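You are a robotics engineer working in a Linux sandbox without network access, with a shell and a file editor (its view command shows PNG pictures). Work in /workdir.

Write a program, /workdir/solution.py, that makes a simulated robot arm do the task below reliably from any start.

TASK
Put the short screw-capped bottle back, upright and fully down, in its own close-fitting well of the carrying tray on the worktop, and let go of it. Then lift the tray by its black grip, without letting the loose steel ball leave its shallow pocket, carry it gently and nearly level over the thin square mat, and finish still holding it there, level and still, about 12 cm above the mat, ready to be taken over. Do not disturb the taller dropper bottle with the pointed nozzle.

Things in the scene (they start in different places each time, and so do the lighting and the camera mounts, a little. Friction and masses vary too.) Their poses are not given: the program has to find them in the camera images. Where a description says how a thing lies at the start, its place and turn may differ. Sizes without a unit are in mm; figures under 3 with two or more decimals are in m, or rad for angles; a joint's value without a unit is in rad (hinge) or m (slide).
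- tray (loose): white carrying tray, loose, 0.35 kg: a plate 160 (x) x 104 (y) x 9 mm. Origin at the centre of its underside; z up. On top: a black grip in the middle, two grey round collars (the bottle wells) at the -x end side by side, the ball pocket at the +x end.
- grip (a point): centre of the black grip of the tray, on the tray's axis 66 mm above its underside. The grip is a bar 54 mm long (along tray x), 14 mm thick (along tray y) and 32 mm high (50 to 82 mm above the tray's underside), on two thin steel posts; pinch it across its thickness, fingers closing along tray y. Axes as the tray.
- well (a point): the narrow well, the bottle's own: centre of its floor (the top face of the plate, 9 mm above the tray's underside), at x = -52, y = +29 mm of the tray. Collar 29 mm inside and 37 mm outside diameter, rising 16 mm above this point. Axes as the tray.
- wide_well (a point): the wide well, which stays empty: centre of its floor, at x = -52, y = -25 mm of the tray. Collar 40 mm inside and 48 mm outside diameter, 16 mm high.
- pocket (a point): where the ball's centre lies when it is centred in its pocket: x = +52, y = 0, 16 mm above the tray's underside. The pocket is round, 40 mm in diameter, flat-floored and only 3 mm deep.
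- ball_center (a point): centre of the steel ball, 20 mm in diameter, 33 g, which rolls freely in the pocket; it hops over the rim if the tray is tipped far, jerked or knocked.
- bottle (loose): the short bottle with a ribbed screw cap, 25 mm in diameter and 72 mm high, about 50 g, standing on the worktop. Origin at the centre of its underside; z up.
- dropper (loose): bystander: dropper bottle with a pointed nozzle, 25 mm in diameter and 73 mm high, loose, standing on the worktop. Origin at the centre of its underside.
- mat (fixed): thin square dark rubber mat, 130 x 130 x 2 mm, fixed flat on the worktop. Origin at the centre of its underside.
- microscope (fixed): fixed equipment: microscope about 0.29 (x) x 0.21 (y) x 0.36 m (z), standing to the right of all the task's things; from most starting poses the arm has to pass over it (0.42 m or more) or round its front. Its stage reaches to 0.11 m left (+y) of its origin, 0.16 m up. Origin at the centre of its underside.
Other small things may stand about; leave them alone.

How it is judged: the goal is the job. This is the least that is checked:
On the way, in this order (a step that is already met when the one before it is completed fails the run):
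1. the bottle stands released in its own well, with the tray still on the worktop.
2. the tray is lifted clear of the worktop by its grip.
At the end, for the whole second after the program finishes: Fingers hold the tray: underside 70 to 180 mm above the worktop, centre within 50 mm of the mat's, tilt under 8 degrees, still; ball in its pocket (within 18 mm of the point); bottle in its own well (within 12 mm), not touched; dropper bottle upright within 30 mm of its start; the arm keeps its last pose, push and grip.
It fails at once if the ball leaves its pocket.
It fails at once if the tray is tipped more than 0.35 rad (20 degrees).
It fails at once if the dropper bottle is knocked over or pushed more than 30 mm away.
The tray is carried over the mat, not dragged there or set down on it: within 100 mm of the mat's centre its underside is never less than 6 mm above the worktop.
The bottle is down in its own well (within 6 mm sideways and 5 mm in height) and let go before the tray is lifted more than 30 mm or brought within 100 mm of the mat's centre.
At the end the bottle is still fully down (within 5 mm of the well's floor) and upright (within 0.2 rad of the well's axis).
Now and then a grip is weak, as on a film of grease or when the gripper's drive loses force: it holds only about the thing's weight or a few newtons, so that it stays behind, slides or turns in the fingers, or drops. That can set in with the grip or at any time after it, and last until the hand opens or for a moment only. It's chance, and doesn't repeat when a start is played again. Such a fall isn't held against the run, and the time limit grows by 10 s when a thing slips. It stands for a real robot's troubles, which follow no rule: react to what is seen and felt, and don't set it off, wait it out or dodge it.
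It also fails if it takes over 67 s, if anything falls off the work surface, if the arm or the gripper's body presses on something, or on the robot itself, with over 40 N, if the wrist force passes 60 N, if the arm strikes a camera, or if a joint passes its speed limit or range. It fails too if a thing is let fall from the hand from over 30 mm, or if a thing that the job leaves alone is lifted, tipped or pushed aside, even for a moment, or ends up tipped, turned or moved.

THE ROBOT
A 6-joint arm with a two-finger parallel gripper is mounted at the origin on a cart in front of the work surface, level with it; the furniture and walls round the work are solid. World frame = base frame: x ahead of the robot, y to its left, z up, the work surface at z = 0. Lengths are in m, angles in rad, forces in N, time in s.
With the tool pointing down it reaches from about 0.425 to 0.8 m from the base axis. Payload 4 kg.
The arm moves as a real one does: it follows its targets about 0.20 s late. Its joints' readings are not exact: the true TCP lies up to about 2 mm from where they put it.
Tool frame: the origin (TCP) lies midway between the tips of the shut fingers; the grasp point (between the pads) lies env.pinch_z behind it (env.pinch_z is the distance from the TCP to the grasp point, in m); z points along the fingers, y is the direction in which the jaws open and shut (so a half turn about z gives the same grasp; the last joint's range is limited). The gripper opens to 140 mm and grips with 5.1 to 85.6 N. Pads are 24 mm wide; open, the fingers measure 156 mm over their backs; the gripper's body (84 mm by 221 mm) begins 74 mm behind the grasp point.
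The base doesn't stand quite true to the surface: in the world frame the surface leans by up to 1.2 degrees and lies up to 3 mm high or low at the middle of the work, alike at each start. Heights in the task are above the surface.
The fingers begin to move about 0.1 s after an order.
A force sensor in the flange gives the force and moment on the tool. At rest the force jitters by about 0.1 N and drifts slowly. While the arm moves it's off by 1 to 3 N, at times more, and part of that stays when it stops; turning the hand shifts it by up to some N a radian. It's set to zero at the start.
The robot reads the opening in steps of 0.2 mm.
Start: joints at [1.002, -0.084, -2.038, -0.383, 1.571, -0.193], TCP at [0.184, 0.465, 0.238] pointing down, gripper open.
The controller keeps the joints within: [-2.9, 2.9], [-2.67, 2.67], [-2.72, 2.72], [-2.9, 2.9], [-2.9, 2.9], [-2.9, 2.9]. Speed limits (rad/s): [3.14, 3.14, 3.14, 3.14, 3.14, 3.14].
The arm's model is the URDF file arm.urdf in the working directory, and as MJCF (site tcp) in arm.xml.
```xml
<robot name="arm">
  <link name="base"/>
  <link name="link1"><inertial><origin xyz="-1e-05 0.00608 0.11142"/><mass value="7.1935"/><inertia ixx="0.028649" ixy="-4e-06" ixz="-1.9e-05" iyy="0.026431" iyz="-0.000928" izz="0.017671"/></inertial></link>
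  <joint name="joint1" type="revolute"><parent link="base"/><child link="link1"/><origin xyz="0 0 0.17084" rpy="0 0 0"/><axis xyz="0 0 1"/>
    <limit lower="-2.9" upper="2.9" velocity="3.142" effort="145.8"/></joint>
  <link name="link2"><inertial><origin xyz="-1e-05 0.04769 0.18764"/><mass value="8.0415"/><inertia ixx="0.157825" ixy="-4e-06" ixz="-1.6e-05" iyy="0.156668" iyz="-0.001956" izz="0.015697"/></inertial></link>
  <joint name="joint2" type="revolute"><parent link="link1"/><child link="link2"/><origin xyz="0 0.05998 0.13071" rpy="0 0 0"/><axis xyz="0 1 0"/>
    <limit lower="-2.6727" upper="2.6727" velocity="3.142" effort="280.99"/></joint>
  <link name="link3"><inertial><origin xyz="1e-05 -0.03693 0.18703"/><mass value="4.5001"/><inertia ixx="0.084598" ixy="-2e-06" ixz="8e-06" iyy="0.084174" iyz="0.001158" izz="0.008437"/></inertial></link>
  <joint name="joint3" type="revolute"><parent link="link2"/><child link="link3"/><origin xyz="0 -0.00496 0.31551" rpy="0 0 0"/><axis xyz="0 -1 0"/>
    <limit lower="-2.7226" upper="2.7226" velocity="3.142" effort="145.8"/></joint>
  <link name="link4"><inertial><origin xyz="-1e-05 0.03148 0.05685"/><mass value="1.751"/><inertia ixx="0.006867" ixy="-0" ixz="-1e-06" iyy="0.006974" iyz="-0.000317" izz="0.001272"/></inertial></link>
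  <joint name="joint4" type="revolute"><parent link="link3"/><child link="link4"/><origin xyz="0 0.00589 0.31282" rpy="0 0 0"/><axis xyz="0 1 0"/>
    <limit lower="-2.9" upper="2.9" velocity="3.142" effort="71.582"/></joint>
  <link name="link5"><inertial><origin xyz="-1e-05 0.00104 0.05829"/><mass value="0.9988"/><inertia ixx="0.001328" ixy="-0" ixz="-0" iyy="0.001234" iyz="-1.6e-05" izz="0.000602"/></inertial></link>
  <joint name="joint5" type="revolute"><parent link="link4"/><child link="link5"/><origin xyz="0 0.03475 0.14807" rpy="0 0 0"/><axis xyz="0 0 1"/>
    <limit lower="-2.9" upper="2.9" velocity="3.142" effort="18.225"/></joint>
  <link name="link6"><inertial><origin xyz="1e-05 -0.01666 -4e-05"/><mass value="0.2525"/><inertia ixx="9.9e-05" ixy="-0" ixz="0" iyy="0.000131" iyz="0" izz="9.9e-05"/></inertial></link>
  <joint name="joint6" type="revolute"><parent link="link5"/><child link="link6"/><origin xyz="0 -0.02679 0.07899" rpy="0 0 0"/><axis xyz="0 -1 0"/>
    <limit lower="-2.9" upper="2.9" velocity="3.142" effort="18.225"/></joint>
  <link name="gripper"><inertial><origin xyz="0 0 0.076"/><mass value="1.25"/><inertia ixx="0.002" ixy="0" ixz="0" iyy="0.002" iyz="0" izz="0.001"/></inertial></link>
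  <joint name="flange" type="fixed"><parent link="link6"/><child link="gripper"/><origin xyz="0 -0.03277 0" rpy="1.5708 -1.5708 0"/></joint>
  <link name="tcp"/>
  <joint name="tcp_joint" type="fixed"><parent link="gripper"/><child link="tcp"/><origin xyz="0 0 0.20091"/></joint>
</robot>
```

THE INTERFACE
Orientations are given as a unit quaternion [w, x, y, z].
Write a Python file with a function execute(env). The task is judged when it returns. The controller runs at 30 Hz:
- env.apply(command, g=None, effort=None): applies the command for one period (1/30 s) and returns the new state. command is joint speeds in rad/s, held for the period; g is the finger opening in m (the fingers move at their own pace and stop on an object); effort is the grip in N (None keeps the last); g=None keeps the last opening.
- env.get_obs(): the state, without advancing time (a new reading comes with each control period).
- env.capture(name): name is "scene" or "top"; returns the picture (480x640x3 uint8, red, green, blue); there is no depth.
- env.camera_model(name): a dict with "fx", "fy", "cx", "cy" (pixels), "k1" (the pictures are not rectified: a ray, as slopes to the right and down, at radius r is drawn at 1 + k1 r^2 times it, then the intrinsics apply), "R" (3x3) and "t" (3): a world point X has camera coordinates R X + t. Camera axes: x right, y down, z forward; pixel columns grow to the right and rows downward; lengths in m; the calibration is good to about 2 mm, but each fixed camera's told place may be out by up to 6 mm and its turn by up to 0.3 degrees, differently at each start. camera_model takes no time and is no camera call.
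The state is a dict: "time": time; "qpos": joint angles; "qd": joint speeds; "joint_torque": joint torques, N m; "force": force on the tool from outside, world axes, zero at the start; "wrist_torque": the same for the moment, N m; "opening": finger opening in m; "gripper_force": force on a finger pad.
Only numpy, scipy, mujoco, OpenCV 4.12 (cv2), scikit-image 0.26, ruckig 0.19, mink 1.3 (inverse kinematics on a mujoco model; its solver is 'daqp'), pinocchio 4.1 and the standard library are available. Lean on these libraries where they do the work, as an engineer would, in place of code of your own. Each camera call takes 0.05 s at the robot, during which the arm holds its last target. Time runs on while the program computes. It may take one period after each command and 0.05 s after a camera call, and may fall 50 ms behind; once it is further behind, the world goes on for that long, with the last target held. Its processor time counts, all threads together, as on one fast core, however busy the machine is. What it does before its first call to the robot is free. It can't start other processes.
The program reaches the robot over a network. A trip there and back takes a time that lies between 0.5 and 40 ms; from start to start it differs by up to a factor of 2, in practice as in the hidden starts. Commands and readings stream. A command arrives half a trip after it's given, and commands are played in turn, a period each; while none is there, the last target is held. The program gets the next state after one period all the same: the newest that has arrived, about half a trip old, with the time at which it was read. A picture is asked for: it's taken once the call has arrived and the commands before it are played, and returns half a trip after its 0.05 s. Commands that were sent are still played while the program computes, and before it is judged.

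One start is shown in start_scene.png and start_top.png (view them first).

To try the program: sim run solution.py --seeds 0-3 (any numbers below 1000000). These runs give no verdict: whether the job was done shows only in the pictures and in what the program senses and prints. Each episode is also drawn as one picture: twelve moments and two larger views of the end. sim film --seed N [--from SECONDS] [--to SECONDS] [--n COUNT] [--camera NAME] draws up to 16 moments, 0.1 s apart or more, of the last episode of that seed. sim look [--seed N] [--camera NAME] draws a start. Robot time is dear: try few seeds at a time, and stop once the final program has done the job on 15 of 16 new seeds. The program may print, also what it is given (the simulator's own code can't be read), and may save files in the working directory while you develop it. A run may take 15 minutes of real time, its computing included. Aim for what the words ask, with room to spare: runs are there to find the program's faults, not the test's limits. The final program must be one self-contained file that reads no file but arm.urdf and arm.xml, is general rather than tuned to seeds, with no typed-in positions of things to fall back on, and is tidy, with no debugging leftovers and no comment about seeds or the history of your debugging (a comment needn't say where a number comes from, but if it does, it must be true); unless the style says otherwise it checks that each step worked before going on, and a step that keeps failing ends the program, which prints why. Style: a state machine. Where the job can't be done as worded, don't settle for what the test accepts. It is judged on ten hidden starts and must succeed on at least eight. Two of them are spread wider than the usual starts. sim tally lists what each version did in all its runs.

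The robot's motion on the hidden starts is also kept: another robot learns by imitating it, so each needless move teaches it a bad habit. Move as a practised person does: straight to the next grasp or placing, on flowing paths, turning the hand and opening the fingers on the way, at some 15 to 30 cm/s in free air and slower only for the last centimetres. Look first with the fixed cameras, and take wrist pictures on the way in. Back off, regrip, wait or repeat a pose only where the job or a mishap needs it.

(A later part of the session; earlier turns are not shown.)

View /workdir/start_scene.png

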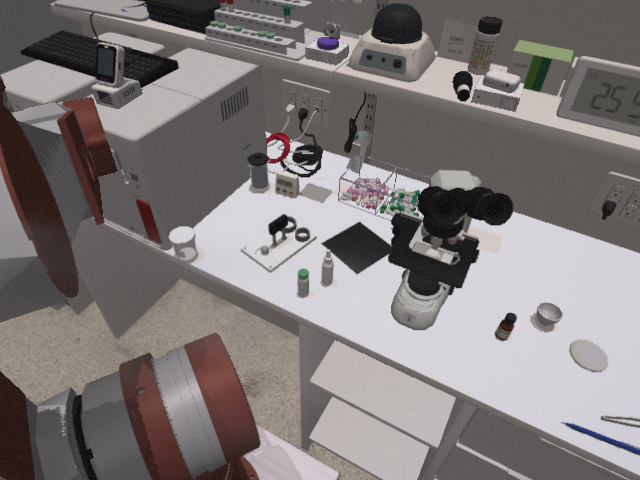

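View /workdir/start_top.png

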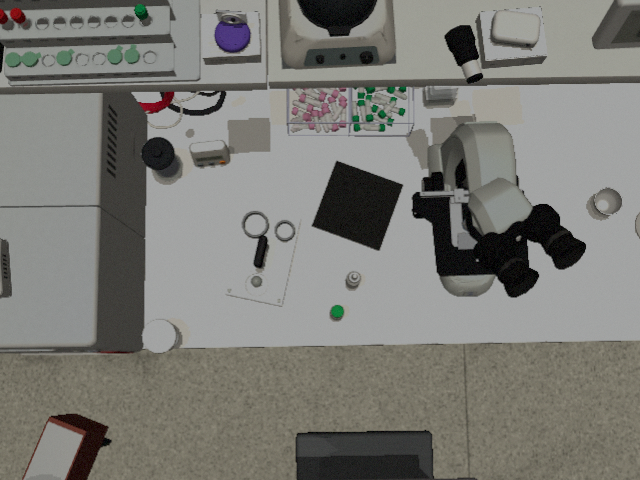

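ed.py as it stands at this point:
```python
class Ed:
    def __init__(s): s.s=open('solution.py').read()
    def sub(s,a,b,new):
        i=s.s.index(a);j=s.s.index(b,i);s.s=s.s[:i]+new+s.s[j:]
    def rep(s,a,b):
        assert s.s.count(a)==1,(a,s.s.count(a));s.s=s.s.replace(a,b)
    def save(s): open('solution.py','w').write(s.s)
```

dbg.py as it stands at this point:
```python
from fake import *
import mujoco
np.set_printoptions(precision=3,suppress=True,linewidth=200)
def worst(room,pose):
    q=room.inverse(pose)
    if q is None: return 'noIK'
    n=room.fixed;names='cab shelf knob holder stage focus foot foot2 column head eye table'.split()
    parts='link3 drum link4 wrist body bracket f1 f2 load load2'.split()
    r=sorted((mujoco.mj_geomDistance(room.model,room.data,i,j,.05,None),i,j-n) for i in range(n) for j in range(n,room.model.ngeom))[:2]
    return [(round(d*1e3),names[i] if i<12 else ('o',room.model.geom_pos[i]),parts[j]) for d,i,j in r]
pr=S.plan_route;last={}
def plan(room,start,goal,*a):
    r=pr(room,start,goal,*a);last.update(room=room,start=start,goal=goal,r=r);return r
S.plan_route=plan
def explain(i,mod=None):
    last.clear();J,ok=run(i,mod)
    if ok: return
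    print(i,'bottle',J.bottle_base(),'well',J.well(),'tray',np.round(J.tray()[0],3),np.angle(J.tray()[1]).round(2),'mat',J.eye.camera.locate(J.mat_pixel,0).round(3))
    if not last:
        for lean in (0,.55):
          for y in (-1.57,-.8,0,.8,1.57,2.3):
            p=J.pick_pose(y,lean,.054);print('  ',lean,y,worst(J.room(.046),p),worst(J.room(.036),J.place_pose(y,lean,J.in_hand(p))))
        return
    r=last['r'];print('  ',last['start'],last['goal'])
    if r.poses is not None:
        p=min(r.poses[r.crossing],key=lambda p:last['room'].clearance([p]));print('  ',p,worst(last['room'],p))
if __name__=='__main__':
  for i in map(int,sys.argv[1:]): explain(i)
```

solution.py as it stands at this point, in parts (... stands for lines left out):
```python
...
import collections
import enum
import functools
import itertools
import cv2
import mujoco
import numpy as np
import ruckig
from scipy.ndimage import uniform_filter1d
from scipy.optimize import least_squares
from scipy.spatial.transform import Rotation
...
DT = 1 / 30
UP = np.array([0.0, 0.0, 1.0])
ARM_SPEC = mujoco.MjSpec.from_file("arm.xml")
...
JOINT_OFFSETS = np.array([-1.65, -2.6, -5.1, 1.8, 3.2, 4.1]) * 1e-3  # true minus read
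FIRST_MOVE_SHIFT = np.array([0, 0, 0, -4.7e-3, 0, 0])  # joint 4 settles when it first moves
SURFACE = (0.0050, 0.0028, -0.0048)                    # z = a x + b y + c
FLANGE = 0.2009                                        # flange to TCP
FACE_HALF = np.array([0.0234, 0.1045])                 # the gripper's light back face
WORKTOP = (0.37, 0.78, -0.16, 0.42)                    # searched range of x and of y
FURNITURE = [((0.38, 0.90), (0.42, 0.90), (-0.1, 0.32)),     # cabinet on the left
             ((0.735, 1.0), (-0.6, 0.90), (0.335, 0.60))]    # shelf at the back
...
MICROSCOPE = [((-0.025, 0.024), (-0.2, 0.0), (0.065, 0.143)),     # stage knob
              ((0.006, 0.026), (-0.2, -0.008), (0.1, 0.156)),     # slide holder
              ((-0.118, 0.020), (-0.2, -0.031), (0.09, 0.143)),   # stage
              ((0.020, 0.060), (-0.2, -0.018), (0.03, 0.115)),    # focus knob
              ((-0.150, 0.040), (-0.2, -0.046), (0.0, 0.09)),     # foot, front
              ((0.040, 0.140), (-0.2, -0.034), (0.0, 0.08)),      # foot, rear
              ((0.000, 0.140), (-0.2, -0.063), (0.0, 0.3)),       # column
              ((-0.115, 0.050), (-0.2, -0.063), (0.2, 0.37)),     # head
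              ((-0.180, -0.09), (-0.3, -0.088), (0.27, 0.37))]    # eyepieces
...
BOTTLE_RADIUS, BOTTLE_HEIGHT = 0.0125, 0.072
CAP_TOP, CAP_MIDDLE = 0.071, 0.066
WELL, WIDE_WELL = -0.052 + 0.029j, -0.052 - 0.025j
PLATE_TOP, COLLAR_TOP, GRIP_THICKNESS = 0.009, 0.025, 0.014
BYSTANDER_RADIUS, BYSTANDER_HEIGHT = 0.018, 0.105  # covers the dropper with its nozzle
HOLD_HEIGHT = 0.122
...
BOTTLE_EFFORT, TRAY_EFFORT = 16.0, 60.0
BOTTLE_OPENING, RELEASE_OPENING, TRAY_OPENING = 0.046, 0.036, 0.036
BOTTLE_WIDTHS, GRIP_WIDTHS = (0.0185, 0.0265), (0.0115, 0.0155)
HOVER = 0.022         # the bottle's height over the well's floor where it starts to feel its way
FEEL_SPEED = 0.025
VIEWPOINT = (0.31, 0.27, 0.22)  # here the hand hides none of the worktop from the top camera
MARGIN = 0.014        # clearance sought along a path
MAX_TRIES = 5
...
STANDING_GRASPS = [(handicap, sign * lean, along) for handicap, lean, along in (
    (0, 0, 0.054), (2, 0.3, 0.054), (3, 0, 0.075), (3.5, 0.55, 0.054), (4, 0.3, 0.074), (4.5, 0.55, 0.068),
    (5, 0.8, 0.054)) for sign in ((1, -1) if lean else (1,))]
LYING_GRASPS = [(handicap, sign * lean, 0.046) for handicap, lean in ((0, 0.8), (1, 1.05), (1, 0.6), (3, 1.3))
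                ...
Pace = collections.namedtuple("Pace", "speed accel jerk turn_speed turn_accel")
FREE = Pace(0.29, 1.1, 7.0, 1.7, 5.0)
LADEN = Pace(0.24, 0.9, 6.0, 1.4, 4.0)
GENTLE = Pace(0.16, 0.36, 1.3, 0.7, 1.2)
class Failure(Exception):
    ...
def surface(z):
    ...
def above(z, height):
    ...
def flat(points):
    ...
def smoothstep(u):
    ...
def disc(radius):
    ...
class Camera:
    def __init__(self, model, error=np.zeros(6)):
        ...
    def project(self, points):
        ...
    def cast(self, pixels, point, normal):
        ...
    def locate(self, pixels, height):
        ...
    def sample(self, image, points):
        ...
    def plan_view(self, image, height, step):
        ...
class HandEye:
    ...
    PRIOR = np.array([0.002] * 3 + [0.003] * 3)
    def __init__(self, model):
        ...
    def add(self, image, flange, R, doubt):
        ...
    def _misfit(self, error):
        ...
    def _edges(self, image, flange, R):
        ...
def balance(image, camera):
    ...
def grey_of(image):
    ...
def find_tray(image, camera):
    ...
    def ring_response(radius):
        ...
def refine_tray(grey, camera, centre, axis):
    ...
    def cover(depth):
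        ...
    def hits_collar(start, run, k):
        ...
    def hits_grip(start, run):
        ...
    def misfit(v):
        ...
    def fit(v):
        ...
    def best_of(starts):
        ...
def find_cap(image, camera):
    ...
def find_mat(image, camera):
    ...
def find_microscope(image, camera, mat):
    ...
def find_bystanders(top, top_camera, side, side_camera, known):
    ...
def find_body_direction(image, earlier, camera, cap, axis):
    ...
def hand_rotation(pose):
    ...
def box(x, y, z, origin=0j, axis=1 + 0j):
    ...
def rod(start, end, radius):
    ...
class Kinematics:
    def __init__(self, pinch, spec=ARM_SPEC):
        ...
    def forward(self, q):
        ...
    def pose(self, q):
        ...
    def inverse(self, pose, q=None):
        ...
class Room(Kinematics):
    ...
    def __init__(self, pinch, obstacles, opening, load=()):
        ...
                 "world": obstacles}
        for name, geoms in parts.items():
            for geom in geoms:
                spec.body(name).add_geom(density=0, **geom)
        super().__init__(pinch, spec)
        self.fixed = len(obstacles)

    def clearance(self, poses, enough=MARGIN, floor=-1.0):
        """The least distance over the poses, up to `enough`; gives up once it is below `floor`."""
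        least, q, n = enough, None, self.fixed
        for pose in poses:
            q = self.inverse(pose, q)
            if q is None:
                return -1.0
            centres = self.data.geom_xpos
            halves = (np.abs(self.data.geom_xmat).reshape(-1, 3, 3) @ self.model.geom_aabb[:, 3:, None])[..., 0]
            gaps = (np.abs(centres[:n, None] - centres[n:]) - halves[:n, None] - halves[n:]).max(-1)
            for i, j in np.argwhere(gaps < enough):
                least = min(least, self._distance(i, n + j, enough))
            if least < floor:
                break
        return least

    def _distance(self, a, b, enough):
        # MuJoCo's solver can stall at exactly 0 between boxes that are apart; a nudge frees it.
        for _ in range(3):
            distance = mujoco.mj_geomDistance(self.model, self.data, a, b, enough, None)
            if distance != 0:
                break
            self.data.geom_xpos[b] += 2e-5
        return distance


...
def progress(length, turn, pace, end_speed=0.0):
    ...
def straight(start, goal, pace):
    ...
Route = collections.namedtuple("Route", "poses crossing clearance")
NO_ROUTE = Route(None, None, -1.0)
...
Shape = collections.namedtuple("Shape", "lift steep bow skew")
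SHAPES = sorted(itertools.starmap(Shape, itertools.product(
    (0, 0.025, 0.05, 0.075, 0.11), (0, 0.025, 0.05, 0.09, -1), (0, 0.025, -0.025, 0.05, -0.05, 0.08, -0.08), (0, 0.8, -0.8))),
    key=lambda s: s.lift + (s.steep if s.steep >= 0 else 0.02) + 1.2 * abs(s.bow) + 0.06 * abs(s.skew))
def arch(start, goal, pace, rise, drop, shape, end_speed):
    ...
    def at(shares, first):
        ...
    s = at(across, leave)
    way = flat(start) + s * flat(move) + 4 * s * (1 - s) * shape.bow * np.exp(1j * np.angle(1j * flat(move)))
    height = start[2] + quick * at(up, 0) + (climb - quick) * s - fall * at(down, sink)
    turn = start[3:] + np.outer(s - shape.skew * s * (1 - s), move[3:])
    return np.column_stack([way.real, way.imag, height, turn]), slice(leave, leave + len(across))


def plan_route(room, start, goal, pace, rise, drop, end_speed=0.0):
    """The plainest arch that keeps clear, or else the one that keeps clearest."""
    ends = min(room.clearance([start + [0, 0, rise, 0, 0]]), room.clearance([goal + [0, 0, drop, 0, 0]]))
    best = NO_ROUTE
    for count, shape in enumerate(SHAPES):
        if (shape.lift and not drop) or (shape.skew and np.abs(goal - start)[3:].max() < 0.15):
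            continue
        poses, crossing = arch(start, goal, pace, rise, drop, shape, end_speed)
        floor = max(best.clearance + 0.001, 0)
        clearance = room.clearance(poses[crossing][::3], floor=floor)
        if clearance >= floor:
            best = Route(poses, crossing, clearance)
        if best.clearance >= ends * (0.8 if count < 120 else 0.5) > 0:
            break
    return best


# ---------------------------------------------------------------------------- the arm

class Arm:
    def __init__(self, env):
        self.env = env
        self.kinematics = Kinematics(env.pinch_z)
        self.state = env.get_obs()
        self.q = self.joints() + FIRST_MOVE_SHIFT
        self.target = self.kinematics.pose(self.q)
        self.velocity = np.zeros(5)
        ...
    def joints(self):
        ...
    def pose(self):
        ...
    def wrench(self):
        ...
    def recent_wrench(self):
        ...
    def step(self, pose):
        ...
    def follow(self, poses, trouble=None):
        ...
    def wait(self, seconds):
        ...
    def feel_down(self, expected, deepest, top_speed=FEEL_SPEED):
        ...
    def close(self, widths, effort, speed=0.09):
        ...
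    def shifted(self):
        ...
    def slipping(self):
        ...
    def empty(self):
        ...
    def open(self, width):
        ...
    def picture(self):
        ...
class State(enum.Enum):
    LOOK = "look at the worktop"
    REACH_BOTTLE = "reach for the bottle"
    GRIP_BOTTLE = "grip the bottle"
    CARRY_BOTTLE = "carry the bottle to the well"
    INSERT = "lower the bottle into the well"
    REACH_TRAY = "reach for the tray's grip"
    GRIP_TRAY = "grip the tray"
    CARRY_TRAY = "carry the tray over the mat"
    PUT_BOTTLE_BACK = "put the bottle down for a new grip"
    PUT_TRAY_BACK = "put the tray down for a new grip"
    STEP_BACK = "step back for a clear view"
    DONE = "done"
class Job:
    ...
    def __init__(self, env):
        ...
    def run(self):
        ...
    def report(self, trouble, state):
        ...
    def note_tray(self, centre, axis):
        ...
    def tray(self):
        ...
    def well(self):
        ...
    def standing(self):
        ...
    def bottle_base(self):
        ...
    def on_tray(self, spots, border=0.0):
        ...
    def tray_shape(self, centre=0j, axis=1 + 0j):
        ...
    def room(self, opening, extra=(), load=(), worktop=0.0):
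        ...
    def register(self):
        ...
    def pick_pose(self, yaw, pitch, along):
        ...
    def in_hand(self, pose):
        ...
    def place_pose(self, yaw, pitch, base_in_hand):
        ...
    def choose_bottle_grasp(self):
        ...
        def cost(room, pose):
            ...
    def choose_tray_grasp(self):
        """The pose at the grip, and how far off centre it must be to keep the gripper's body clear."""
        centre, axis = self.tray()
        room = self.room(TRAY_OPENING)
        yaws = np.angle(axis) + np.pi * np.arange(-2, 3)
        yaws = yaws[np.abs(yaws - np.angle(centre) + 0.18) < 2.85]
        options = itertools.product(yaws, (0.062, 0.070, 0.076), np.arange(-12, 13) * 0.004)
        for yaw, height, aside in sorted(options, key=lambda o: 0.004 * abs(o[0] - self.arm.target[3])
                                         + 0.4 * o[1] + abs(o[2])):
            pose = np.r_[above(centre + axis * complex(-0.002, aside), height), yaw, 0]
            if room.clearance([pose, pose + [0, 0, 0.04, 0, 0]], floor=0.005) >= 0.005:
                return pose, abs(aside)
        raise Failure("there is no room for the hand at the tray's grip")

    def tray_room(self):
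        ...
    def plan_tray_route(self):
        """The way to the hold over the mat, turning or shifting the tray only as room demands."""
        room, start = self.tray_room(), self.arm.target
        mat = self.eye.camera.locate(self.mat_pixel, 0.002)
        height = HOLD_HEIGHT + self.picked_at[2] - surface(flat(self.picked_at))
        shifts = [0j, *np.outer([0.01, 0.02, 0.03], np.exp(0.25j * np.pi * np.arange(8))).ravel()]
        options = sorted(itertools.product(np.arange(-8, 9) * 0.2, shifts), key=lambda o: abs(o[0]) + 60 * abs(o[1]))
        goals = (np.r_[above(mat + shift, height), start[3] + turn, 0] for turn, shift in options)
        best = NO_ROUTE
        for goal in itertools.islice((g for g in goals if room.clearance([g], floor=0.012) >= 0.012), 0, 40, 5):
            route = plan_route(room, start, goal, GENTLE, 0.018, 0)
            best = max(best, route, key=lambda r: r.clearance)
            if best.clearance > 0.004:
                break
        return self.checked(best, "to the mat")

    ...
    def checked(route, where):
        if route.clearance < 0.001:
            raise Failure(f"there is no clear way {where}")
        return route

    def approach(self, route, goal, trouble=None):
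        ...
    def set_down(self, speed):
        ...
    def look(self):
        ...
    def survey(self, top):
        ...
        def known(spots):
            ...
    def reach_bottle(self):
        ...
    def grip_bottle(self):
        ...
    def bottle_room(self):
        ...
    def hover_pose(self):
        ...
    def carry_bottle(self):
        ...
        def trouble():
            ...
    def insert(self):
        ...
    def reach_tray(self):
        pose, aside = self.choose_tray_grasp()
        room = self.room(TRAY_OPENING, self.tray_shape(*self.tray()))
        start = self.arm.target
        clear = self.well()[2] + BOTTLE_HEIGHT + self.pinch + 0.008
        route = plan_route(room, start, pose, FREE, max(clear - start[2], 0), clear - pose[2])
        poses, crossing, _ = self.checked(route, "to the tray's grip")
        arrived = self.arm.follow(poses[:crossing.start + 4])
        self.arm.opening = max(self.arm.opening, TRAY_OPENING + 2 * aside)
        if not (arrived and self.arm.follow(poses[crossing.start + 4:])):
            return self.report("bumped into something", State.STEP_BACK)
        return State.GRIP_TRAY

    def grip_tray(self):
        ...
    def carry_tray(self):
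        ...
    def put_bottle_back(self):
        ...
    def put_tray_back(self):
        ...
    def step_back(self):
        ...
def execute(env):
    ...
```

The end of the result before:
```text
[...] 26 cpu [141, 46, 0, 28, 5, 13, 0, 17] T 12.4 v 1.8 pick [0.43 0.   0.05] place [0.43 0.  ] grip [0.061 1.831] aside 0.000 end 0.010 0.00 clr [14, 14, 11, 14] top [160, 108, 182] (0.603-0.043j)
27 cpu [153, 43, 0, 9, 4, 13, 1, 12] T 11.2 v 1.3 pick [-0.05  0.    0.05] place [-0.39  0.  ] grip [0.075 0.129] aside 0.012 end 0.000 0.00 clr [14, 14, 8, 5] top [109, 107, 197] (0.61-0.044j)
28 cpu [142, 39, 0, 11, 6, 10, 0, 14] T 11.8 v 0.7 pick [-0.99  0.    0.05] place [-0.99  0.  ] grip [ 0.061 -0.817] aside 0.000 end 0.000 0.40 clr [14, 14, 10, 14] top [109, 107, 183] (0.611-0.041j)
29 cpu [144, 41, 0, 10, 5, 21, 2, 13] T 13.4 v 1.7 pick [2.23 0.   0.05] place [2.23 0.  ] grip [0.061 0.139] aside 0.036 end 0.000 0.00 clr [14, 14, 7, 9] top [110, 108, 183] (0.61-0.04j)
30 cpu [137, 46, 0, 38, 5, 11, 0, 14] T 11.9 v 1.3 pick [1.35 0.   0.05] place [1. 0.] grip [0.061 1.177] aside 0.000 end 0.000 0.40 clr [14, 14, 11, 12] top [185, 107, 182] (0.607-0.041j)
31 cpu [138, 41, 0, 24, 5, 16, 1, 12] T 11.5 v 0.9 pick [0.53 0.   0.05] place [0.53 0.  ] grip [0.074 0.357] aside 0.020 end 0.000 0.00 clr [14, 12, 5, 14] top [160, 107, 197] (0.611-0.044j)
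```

```bash
cd /workdir; python - <<'E'
from ed import Ed
e=Ed()
e.sub('    def clearance(self','            q = self.inverse(pose, q)','''    def clearance(self, poses, floor=-1.0, allowances=itertools.repeat(0.0)):
        """The least distance, plus its allowance, over the poses: up to MARGIN, giving up below `floor`."""
        least, q, n = MARGIN, None, self.fixed
        for pose, allowance in zip(poses, allowances):
''')
e.rep('gaps < enough','gaps < MARGIN')
e.rep('self._distance(i, n + j, enough))','self._distance(i, n + j) + allowance)')
e.rep('def _distance(self, a, b, enough)','def _distance(self, a, b)')
e.rep('a, b, enough, None','a, b, MARGIN, None')
e.sub('def plan_route','# ---------------------------------------------------------------------------- the arm','''def plan_route(room, start, goal, pace, rise, drop, end_speed=0.0):
    """The plainest arch that keeps clear, or else the one that keeps clearest."""
    ends = np.array([start + [0, 0, rise, 0, 0], goal + [0, 0, drop, 0, 0]])
    cramped = np.array([MARGIN - max(room.clearance([end]), 0.002) for end in ends])
    best = NO_ROUTE
    for count, shape in enumerate(SHAPES):
        if (shape.lift and not drop) or (shape.skew and np.abs(goal - start)[3:].max() < 0.15):
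            continue
        poses, crossing = arch(start, goal, pace, rise, drop, shape, end_speed)
        checked = poses[crossing][::3]
        # Next to an end that is itself cramped, the path may be nearly as cramped.
        allowances = np.maximum(cramped - 0.2 * np.abs(flat(checked)[:, None] - flat(ends)), 0).max(1)
        floor = max(best.clearance + 0.001, 0.002)
        clearance = room.clearance(checked, floor, allowances)
        if clearance >= floor and room.clearance(checked, 0.001) >= 0.001:
            best = Route(poses, crossing, clearance)
        if best.clearance >= (0.011 if count < 150 else 0.008):
            break
    return best


''')
e.rep('''        room = self.room(TRAY_OPENING)
        yaws''','''        room_for = functools.lru_cache()(self.room)
        yaws''')
e.rep('''            if room.clearance([pose, pose + [0, 0, 0.04, 0, 0]], floor=0.005) >= 0.005:
                return pose, abs(aside)
''','''            opening = TRAY_OPENING + 2 * abs(aside)
            if room_for(opening).clearance([pose, pose + [0, 0, 0.04, 0, 0]], floor=0.005) >= 0.005:
                return pose, opening
''')
e.rep('"""The pose at the grip, and how far off centre it must be to keep the gripper\'s body clear."""','"""The pose and the opening at the grip; off centre if the gripper\'s body needs the room."""')
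e.rep('''        pose, aside = self.choose_tray_grasp()
        room = self.room(TRAY_OPENING,''','''        pose, opening = self.choose_tray_grasp()
        opening = max(opening, self.arm.opening)
        room = self.room(opening,''')
e.rep('self.arm.opening = max(self.arm.opening, TRAY_OPENING + 2 * aside)','self.arm.opening = opening')
e.rep('if best.clearance > 0.004:','if best.clearance >= 0.008:')
e.rep('if route.clearance < 0.001:','if route is NO_ROUTE:')
e.save()
E
cat > mc.py <<'E'
from dbg import *
import io,contextlib,multiprocessing as mp
def sample(rng,w):
    U=lambda a,b:rng.uniform(a-w*(b-a),b+w*(b-a))
    g=np.mgrid[-1:1:15j,-1:1:11j];g=(g[0]+0*g[1],g[1])
    while 1:
        t=U(.485,.66)+1j*U(.015,.335);a=np.exp(1j*rng.uniform(0,6.283));m=U(.49,.665)+1j*U(.01,.34);ma=np.exp(1j*rng.uniform(0,6.283))
        b=U(.41,.56)+1j*U(-.05,.24);d=U(.41,.54)+1j*U(-.05,.28)
        T=(t+a*(.08*g[0]+.052j*g[1])).ravel();M=(m+ma*.065*(g[0]+1j*g[1])).ravel()
        if abs(T[:,None]-M).min()<.01 or abs(b-d)<.055 or min(abs(T-b).min(),abs(T-d).min())<.03 or min(abs(M-b).min(),abs(M-d).min())<.014: continue
        P=np.r_[T,M,b,d]
        if P.real.min()<.4 or P.real.max()>.755 or P.imag.max()>.405 or P.imag.min()<-.062 or ((P.real>.70)&(P.imag>.25)).any() or abs(P-(.405+.385j)).min()<.04 or abs(P-(.607-.06j)).min()<.02 or min(abs(b-(.607-.06j)),abs(d-(.607-.06j)))<.05: continue
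        return t,a,m,b,d
def one(k):
    t,a,m,b,d=sample(np.random.default_rng(k),W)
    def mod(J):
        c=J.eye.camera;J.note_tray(t,a);J.mat_pixel=c.project(S.above(m,0));J.cap_pixel=c.project(S.above(b,.071))
        J.bystander_pixels=[p for p in J.bystander_pixels if c.locate(p,.07).real>.69 or c.locate(p,.07).imag>.34]+[c.project(S.above(d,.07))]
    f=io.StringIO()
    with contextlib.redirect_stdout(f): J,ok=run(4,mod)
    if ok: return k,1,min(r.clearance for r in J.routes),sum(J.cpu),J.env.o['time'],J.env.vmax,abs(S.flat(J.arm.target)-m)
    print(k,f.getvalue().strip(),'tray',np.round(t,3),np.angle(a).round(2),'mat',np.round(m,3),'b',np.round(b,3),'d',np.round(d,3));return k,0,0,0,0,0,0
W=float(sys.argv[1])
R=np.array(mp.Pool(4).map(one,range(int(sys.argv[2]))));ok=R[R[:,1]>0]
print('ok',len(ok),len(R));print(np.percentile(ok[:,2:],[0,2,10,50,90,98,100],axis=0))
E
export OMP_NUM_THREADS=1; python mc.py 0 400; python mc.py .2 300
```

```text
10 FAIL there is no clear way to the mat tray (0.632+0.263j) 2.13 mat (0.516+0.161j) b (0.496+0.058j) d (0.492-0.012j)
140 FAIL there is no clear way to the mat tray (0.659+0.04j) 2.18 mat (0.607+0.209j) b (0.553-0.028j) d (0.443+0.053j)
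80 FAIL there is no clear way to the mat tray (0.659+0.144j) -0.7 mat (0.547+0.274j) b (0.528+0.066j) d (0.487+0.164j)
103 FAIL there is no room for the hand at the tray's grip tray (0.634+0.019j) 2.73 mat (0.53+0.22j) b (0.453+0.048j) d (0.465+0.116j)
109 FAIL there is no clear way to the mat tray (0.657+0.182j) -2.1 mat (0.526+0.261j) b (0.554-0.011j) d (0.468+0.162j)
120 FAIL there is no clear way to the mat tray (0.629+0.312j) 1.53 mat (0.544+0.133j) b (0.55-0.028j) d (0.512+0.272j)
334 FAIL there is no clear way to the mat tray (0.659+0.191j) -0.95 mat (0.512+0.043j) b (0.452+0.102j) d (0.516+0.235j)
337 FAIL there is no clear way to the mat tray (0.654+0.166j) 2.28 mat (0.524+0.036j) b (0.431-0.036j) d (0.411+0.181j)
26 FAIL there is no clear way to the mat tray (0.659+0.076j) -0.91 mat (0.628+0.278j) b (0.52+0.193j) d (0.437+0.108j)
28 FAIL there is no clear way to the mat tray (0.634+0.298j) -1.47 mat (0.496+0.027j) b (0.541+0.226j) d (0.479+0.209j)
35 FAIL there is no clear way to the mat tray (0.65+0.114j) -2.41 mat (0.595+0.291j) b (0.533+0.059j) d (0.5+0.233j)
186 FAIL there is no clear way to the mat tray (0.637+0.304j) 1.76 mat (0.578+0.049j) b (0.435+0.124j) d (0.509+0.113j)
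283 FAIL there is no clear way to the mat tray (0.633+0.318j) 1.61 mat (0.6+0.141j) b (0.524-0.047j) d (0.489+0.102j)
386 FAIL there is no clear way to the tray's grip tray (0.658+0.018j) 2.78 mat (0.515+0.268j) b (0.506+0.055j) d (0.496-0.036j)
60 FAIL there is no clear way to the mat tray (0.657+0.134j) -0.59 mat (0.574+0.312j) b (0.502+0.103j) d (0.425-0.016j)
174 FAIL there is no clear way to the mat tray (0.653+0.128j) 2.4 mat (0.549+0.315j) b (0.461+0.156j) d (0.469+0.099j)
232 FAIL there is no clear way to the mat tray (0.625+0.3j) -1.21 mat (0.493+0.229j) b (0.418+0.012j) d (0.444+0.12j)
246 FAIL there is no clear way to the mat tray (0.659+0.091j) -0.68 mat (0.502+0.199j) b (0.464-0.04j) d (0.415+0.042j)
364 FAIL there is no clear way to the mat tray (0.624+0.035j) -0.91 mat (0.504+0.311j) b (0.436+0.211j) d (0.416+0.046j)
372 FAIL there is no clear way to the mat tray (0.657+0.105j) -1.01 mat (0.548+0.029j) b (0.462-0.009j) d (0.537+0.149j)
ok 380 400
[[  0.004 228.     10.167   0.622   0.   ]
 [  0.009 237.     10.386   0.671   0.   ]
 [  0.011 244.     10.763   0.768   0.   ]
 [  0.013 266.5    11.5     1.157   0.   ]
 [  0.014 339.1    12.867   1.736   0.01 ]
 [  0.014 547.42   14.      1.857   0.02 ]
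 [  0.014 797.     14.667   2.337   0.031]]
77 FAIL there is no clear way to the mat tray (0.683+0.098j) -1.41 mat (0.508+0.25j) b (0.584+0.037j) d (0.406+0.059j)
87 FAIL there is no room for the hand at the bottle or at the well tray (0.631+0.129j) 2.72 mat (0.519+0.309j) b (0.544-0.052j) d (0.413-0.025j)
156 FAIL there is no clear way to the mat tray (0.667+0.051j) 2.13 mat (0.493+0.162j) b (0.424+0.034j) d (0.413+0.343j)
233 FAIL there is no room for the hand at the bottle or at the well tray (0.553+0.098j) 1.43 mat (0.53+0.297j) b (0.538-0.058j) d (0.458+0.006j)
242 FAIL there is no room for the hand at the bottle or at the well tray (0.613+0.108j) 0.82 mat (0.513+0.238j) b (0.553-0.039j) d (0.403+0.308j)
3 FAIL there is no clear way to the mat tray (0.692+0.057j) 1.67 mat (0.504+0.221j) b (0.552-0.023j) d (0.544+0.098j)
8 FAIL there is no clear way to the mat tray (0.65+0.114j) -2.2 mat (0.546+0.323j) b (0.578+0.222j) d (0.562+0.037j)
9 FAIL there is no clear way to the mat tray (0.655+0.178j) -2.35 mat (0.564+0.331j) b (0.474+0.229j) d (0.427+0.046j)
11 FAIL there is no clear way to the mat tray (0.655+0.077j) -2.29 mat (0.597+0.264j) b (0.428+0.162j) d (0.538+0.102j)
17 FAIL there is no room for the hand at the bottle or at the well tray (0.636+0.105j) -0.39 mat (0.526+0.305j) b (0.51-0.058j) d (0.511+0.012j)
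138 FAIL there is no room for the hand at the bottle or at the well tray (0.621+0.301j) 1.47 mat (0.541+0.042j) b (0.546-0.056j) d (0.52+0.173j)
144 FAIL there is no clear way to the mat tray (0.642+0.246j) -1.42 mat (0.554+0.074j) b (0.484+0.178j) d (0.445+0.23j)
258 FAIL there is no clear way to the mat tray (0.668+0.034j) 1.83 mat (0.64+0.198j) b (0.421+0.172j) d (0.495+0.226j)
265 FAIL there is no room for the hand at the tray's grip tray (0.624+0.021j) -0.41 mat (0.58+0.286j) b (0.49+0.024j) d (0.518+0.082j)
24 FAIL there is no clear way to the mat tray (0.623+0.031j) 2.47 mat (0.504+0.31j) b (0.464-0.056j) d (0.474+0.04j)
116 FAIL there is no clear way to the mat tray (0.641+0.098j) -2.02 mat (0.571+0.29j) b (0.489+0.088j) d (0.556+0.121j)
118 FAIL there is no clear way to the mat tray (0.634+0.032j) 2.39 mat (0.486+0.288j) b (0.471-0.045j) d (0.466+0.191j)
212 FAIL there is no clear way to the mat tray (0.637+0.24j) -1.63 mat (0.59+0.08j) b (0.441+0.221j) d (0.485+0.111j)
213 FAIL there is no clear way to the mat tray (0.653+0.177j) -2.55 mat (0.511+0.303j) b (0.483-0.026j) d (0.543-0.058j)
291 FAIL there is no clear way to the mat tray (0.689+0.048j) -1.39 mat (0.523+0.154j) b (0.514+0.028j) d (0.42+0.089j)
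58 FAIL there is no clear way to the mat tray (0.667+0.064j) -2.15 mat (0.608+0.304j) b (0.463+0.11j) d (0.555+0.228j)
60 FAIL there is no clear way to the mat tray (0.682+0.054j) -1.29 mat (0.59+0.245j) b (0.497+0.225j) d (0.415+0.08j)
61 FAIL there is no clear way to the mat tray (0.668+0.05j) 1.97 mat (0.549+0.298j) b (0.419+0.21j) d (0.525+0.039j)
107 FAIL the way leads out of the arm's reach tray (0.692+0.124j) -1.48 mat (0.528+0.056j) b (0.421-0.058j) d (0.404+0.325j)
108 FAIL there is no clear way to the mat tray (0.688+0.148j) -1.75 mat (0.487+0.153j) b (0.459+0.064j) d (0.442-0.054j)
110 FAIL there is no clear way to the mat tray (0.661+0.18j) -1.03 mat (0.497+0.029j) b (0.5+0.218j) d (0.46+0.321j)
173 FAIL there is no room for the hand at the bottle or at the well tray (0.579+0.265j) -2.64 mat (0.635+0.095j) b (0.555-0.062j) d (0.408+0.202j)
178 FAIL there is no clear way to the mat tray (0.657+0.044j) -2.03 mat (0.533+0.152j) b (0.523-0.021j) d (0.564+0.077j)
188 FAIL there is no clear way to the mat tray (0.65+0.051j) -0.76 mat (0.609+0.308j) b (0.534-0.048j) d (0.473+0.338j)
269 FAIL there is no clear way to the mat tray (0.661+0.049j) 0.73 mat (0.629+0.27j) b (0.493+0.189j) d (0.505+0.04j)
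276 FAIL there is no clear way to the mat tray (0.649+0.065j) -0.77 mat (0.523+0.232j) b (0.44+0.291j) d (0.46+0.02j)
281 FAIL there is no clear way to the mat tray (0.665+0.12j) -1.07 mat (0.558+0.259j) b (0.491-0.006j) d (0.454+0.054j)
ok 268 300
[[  0.005 234.     10.033   0.613   0.   ]
 [  0.011 239.     10.4     0.69    0.   ]
 [  0.012 245.7    10.767   0.819   0.   ]
 [  0.013 266.     11.633   1.258   0.   ]
 [  0.014 337.3    12.777   1.774   0.01 ]
 [  0.014 451.98   13.677   1.862   0.02 ]
 [  0.014 875.     15.5     2.086   0.03 ]]
```

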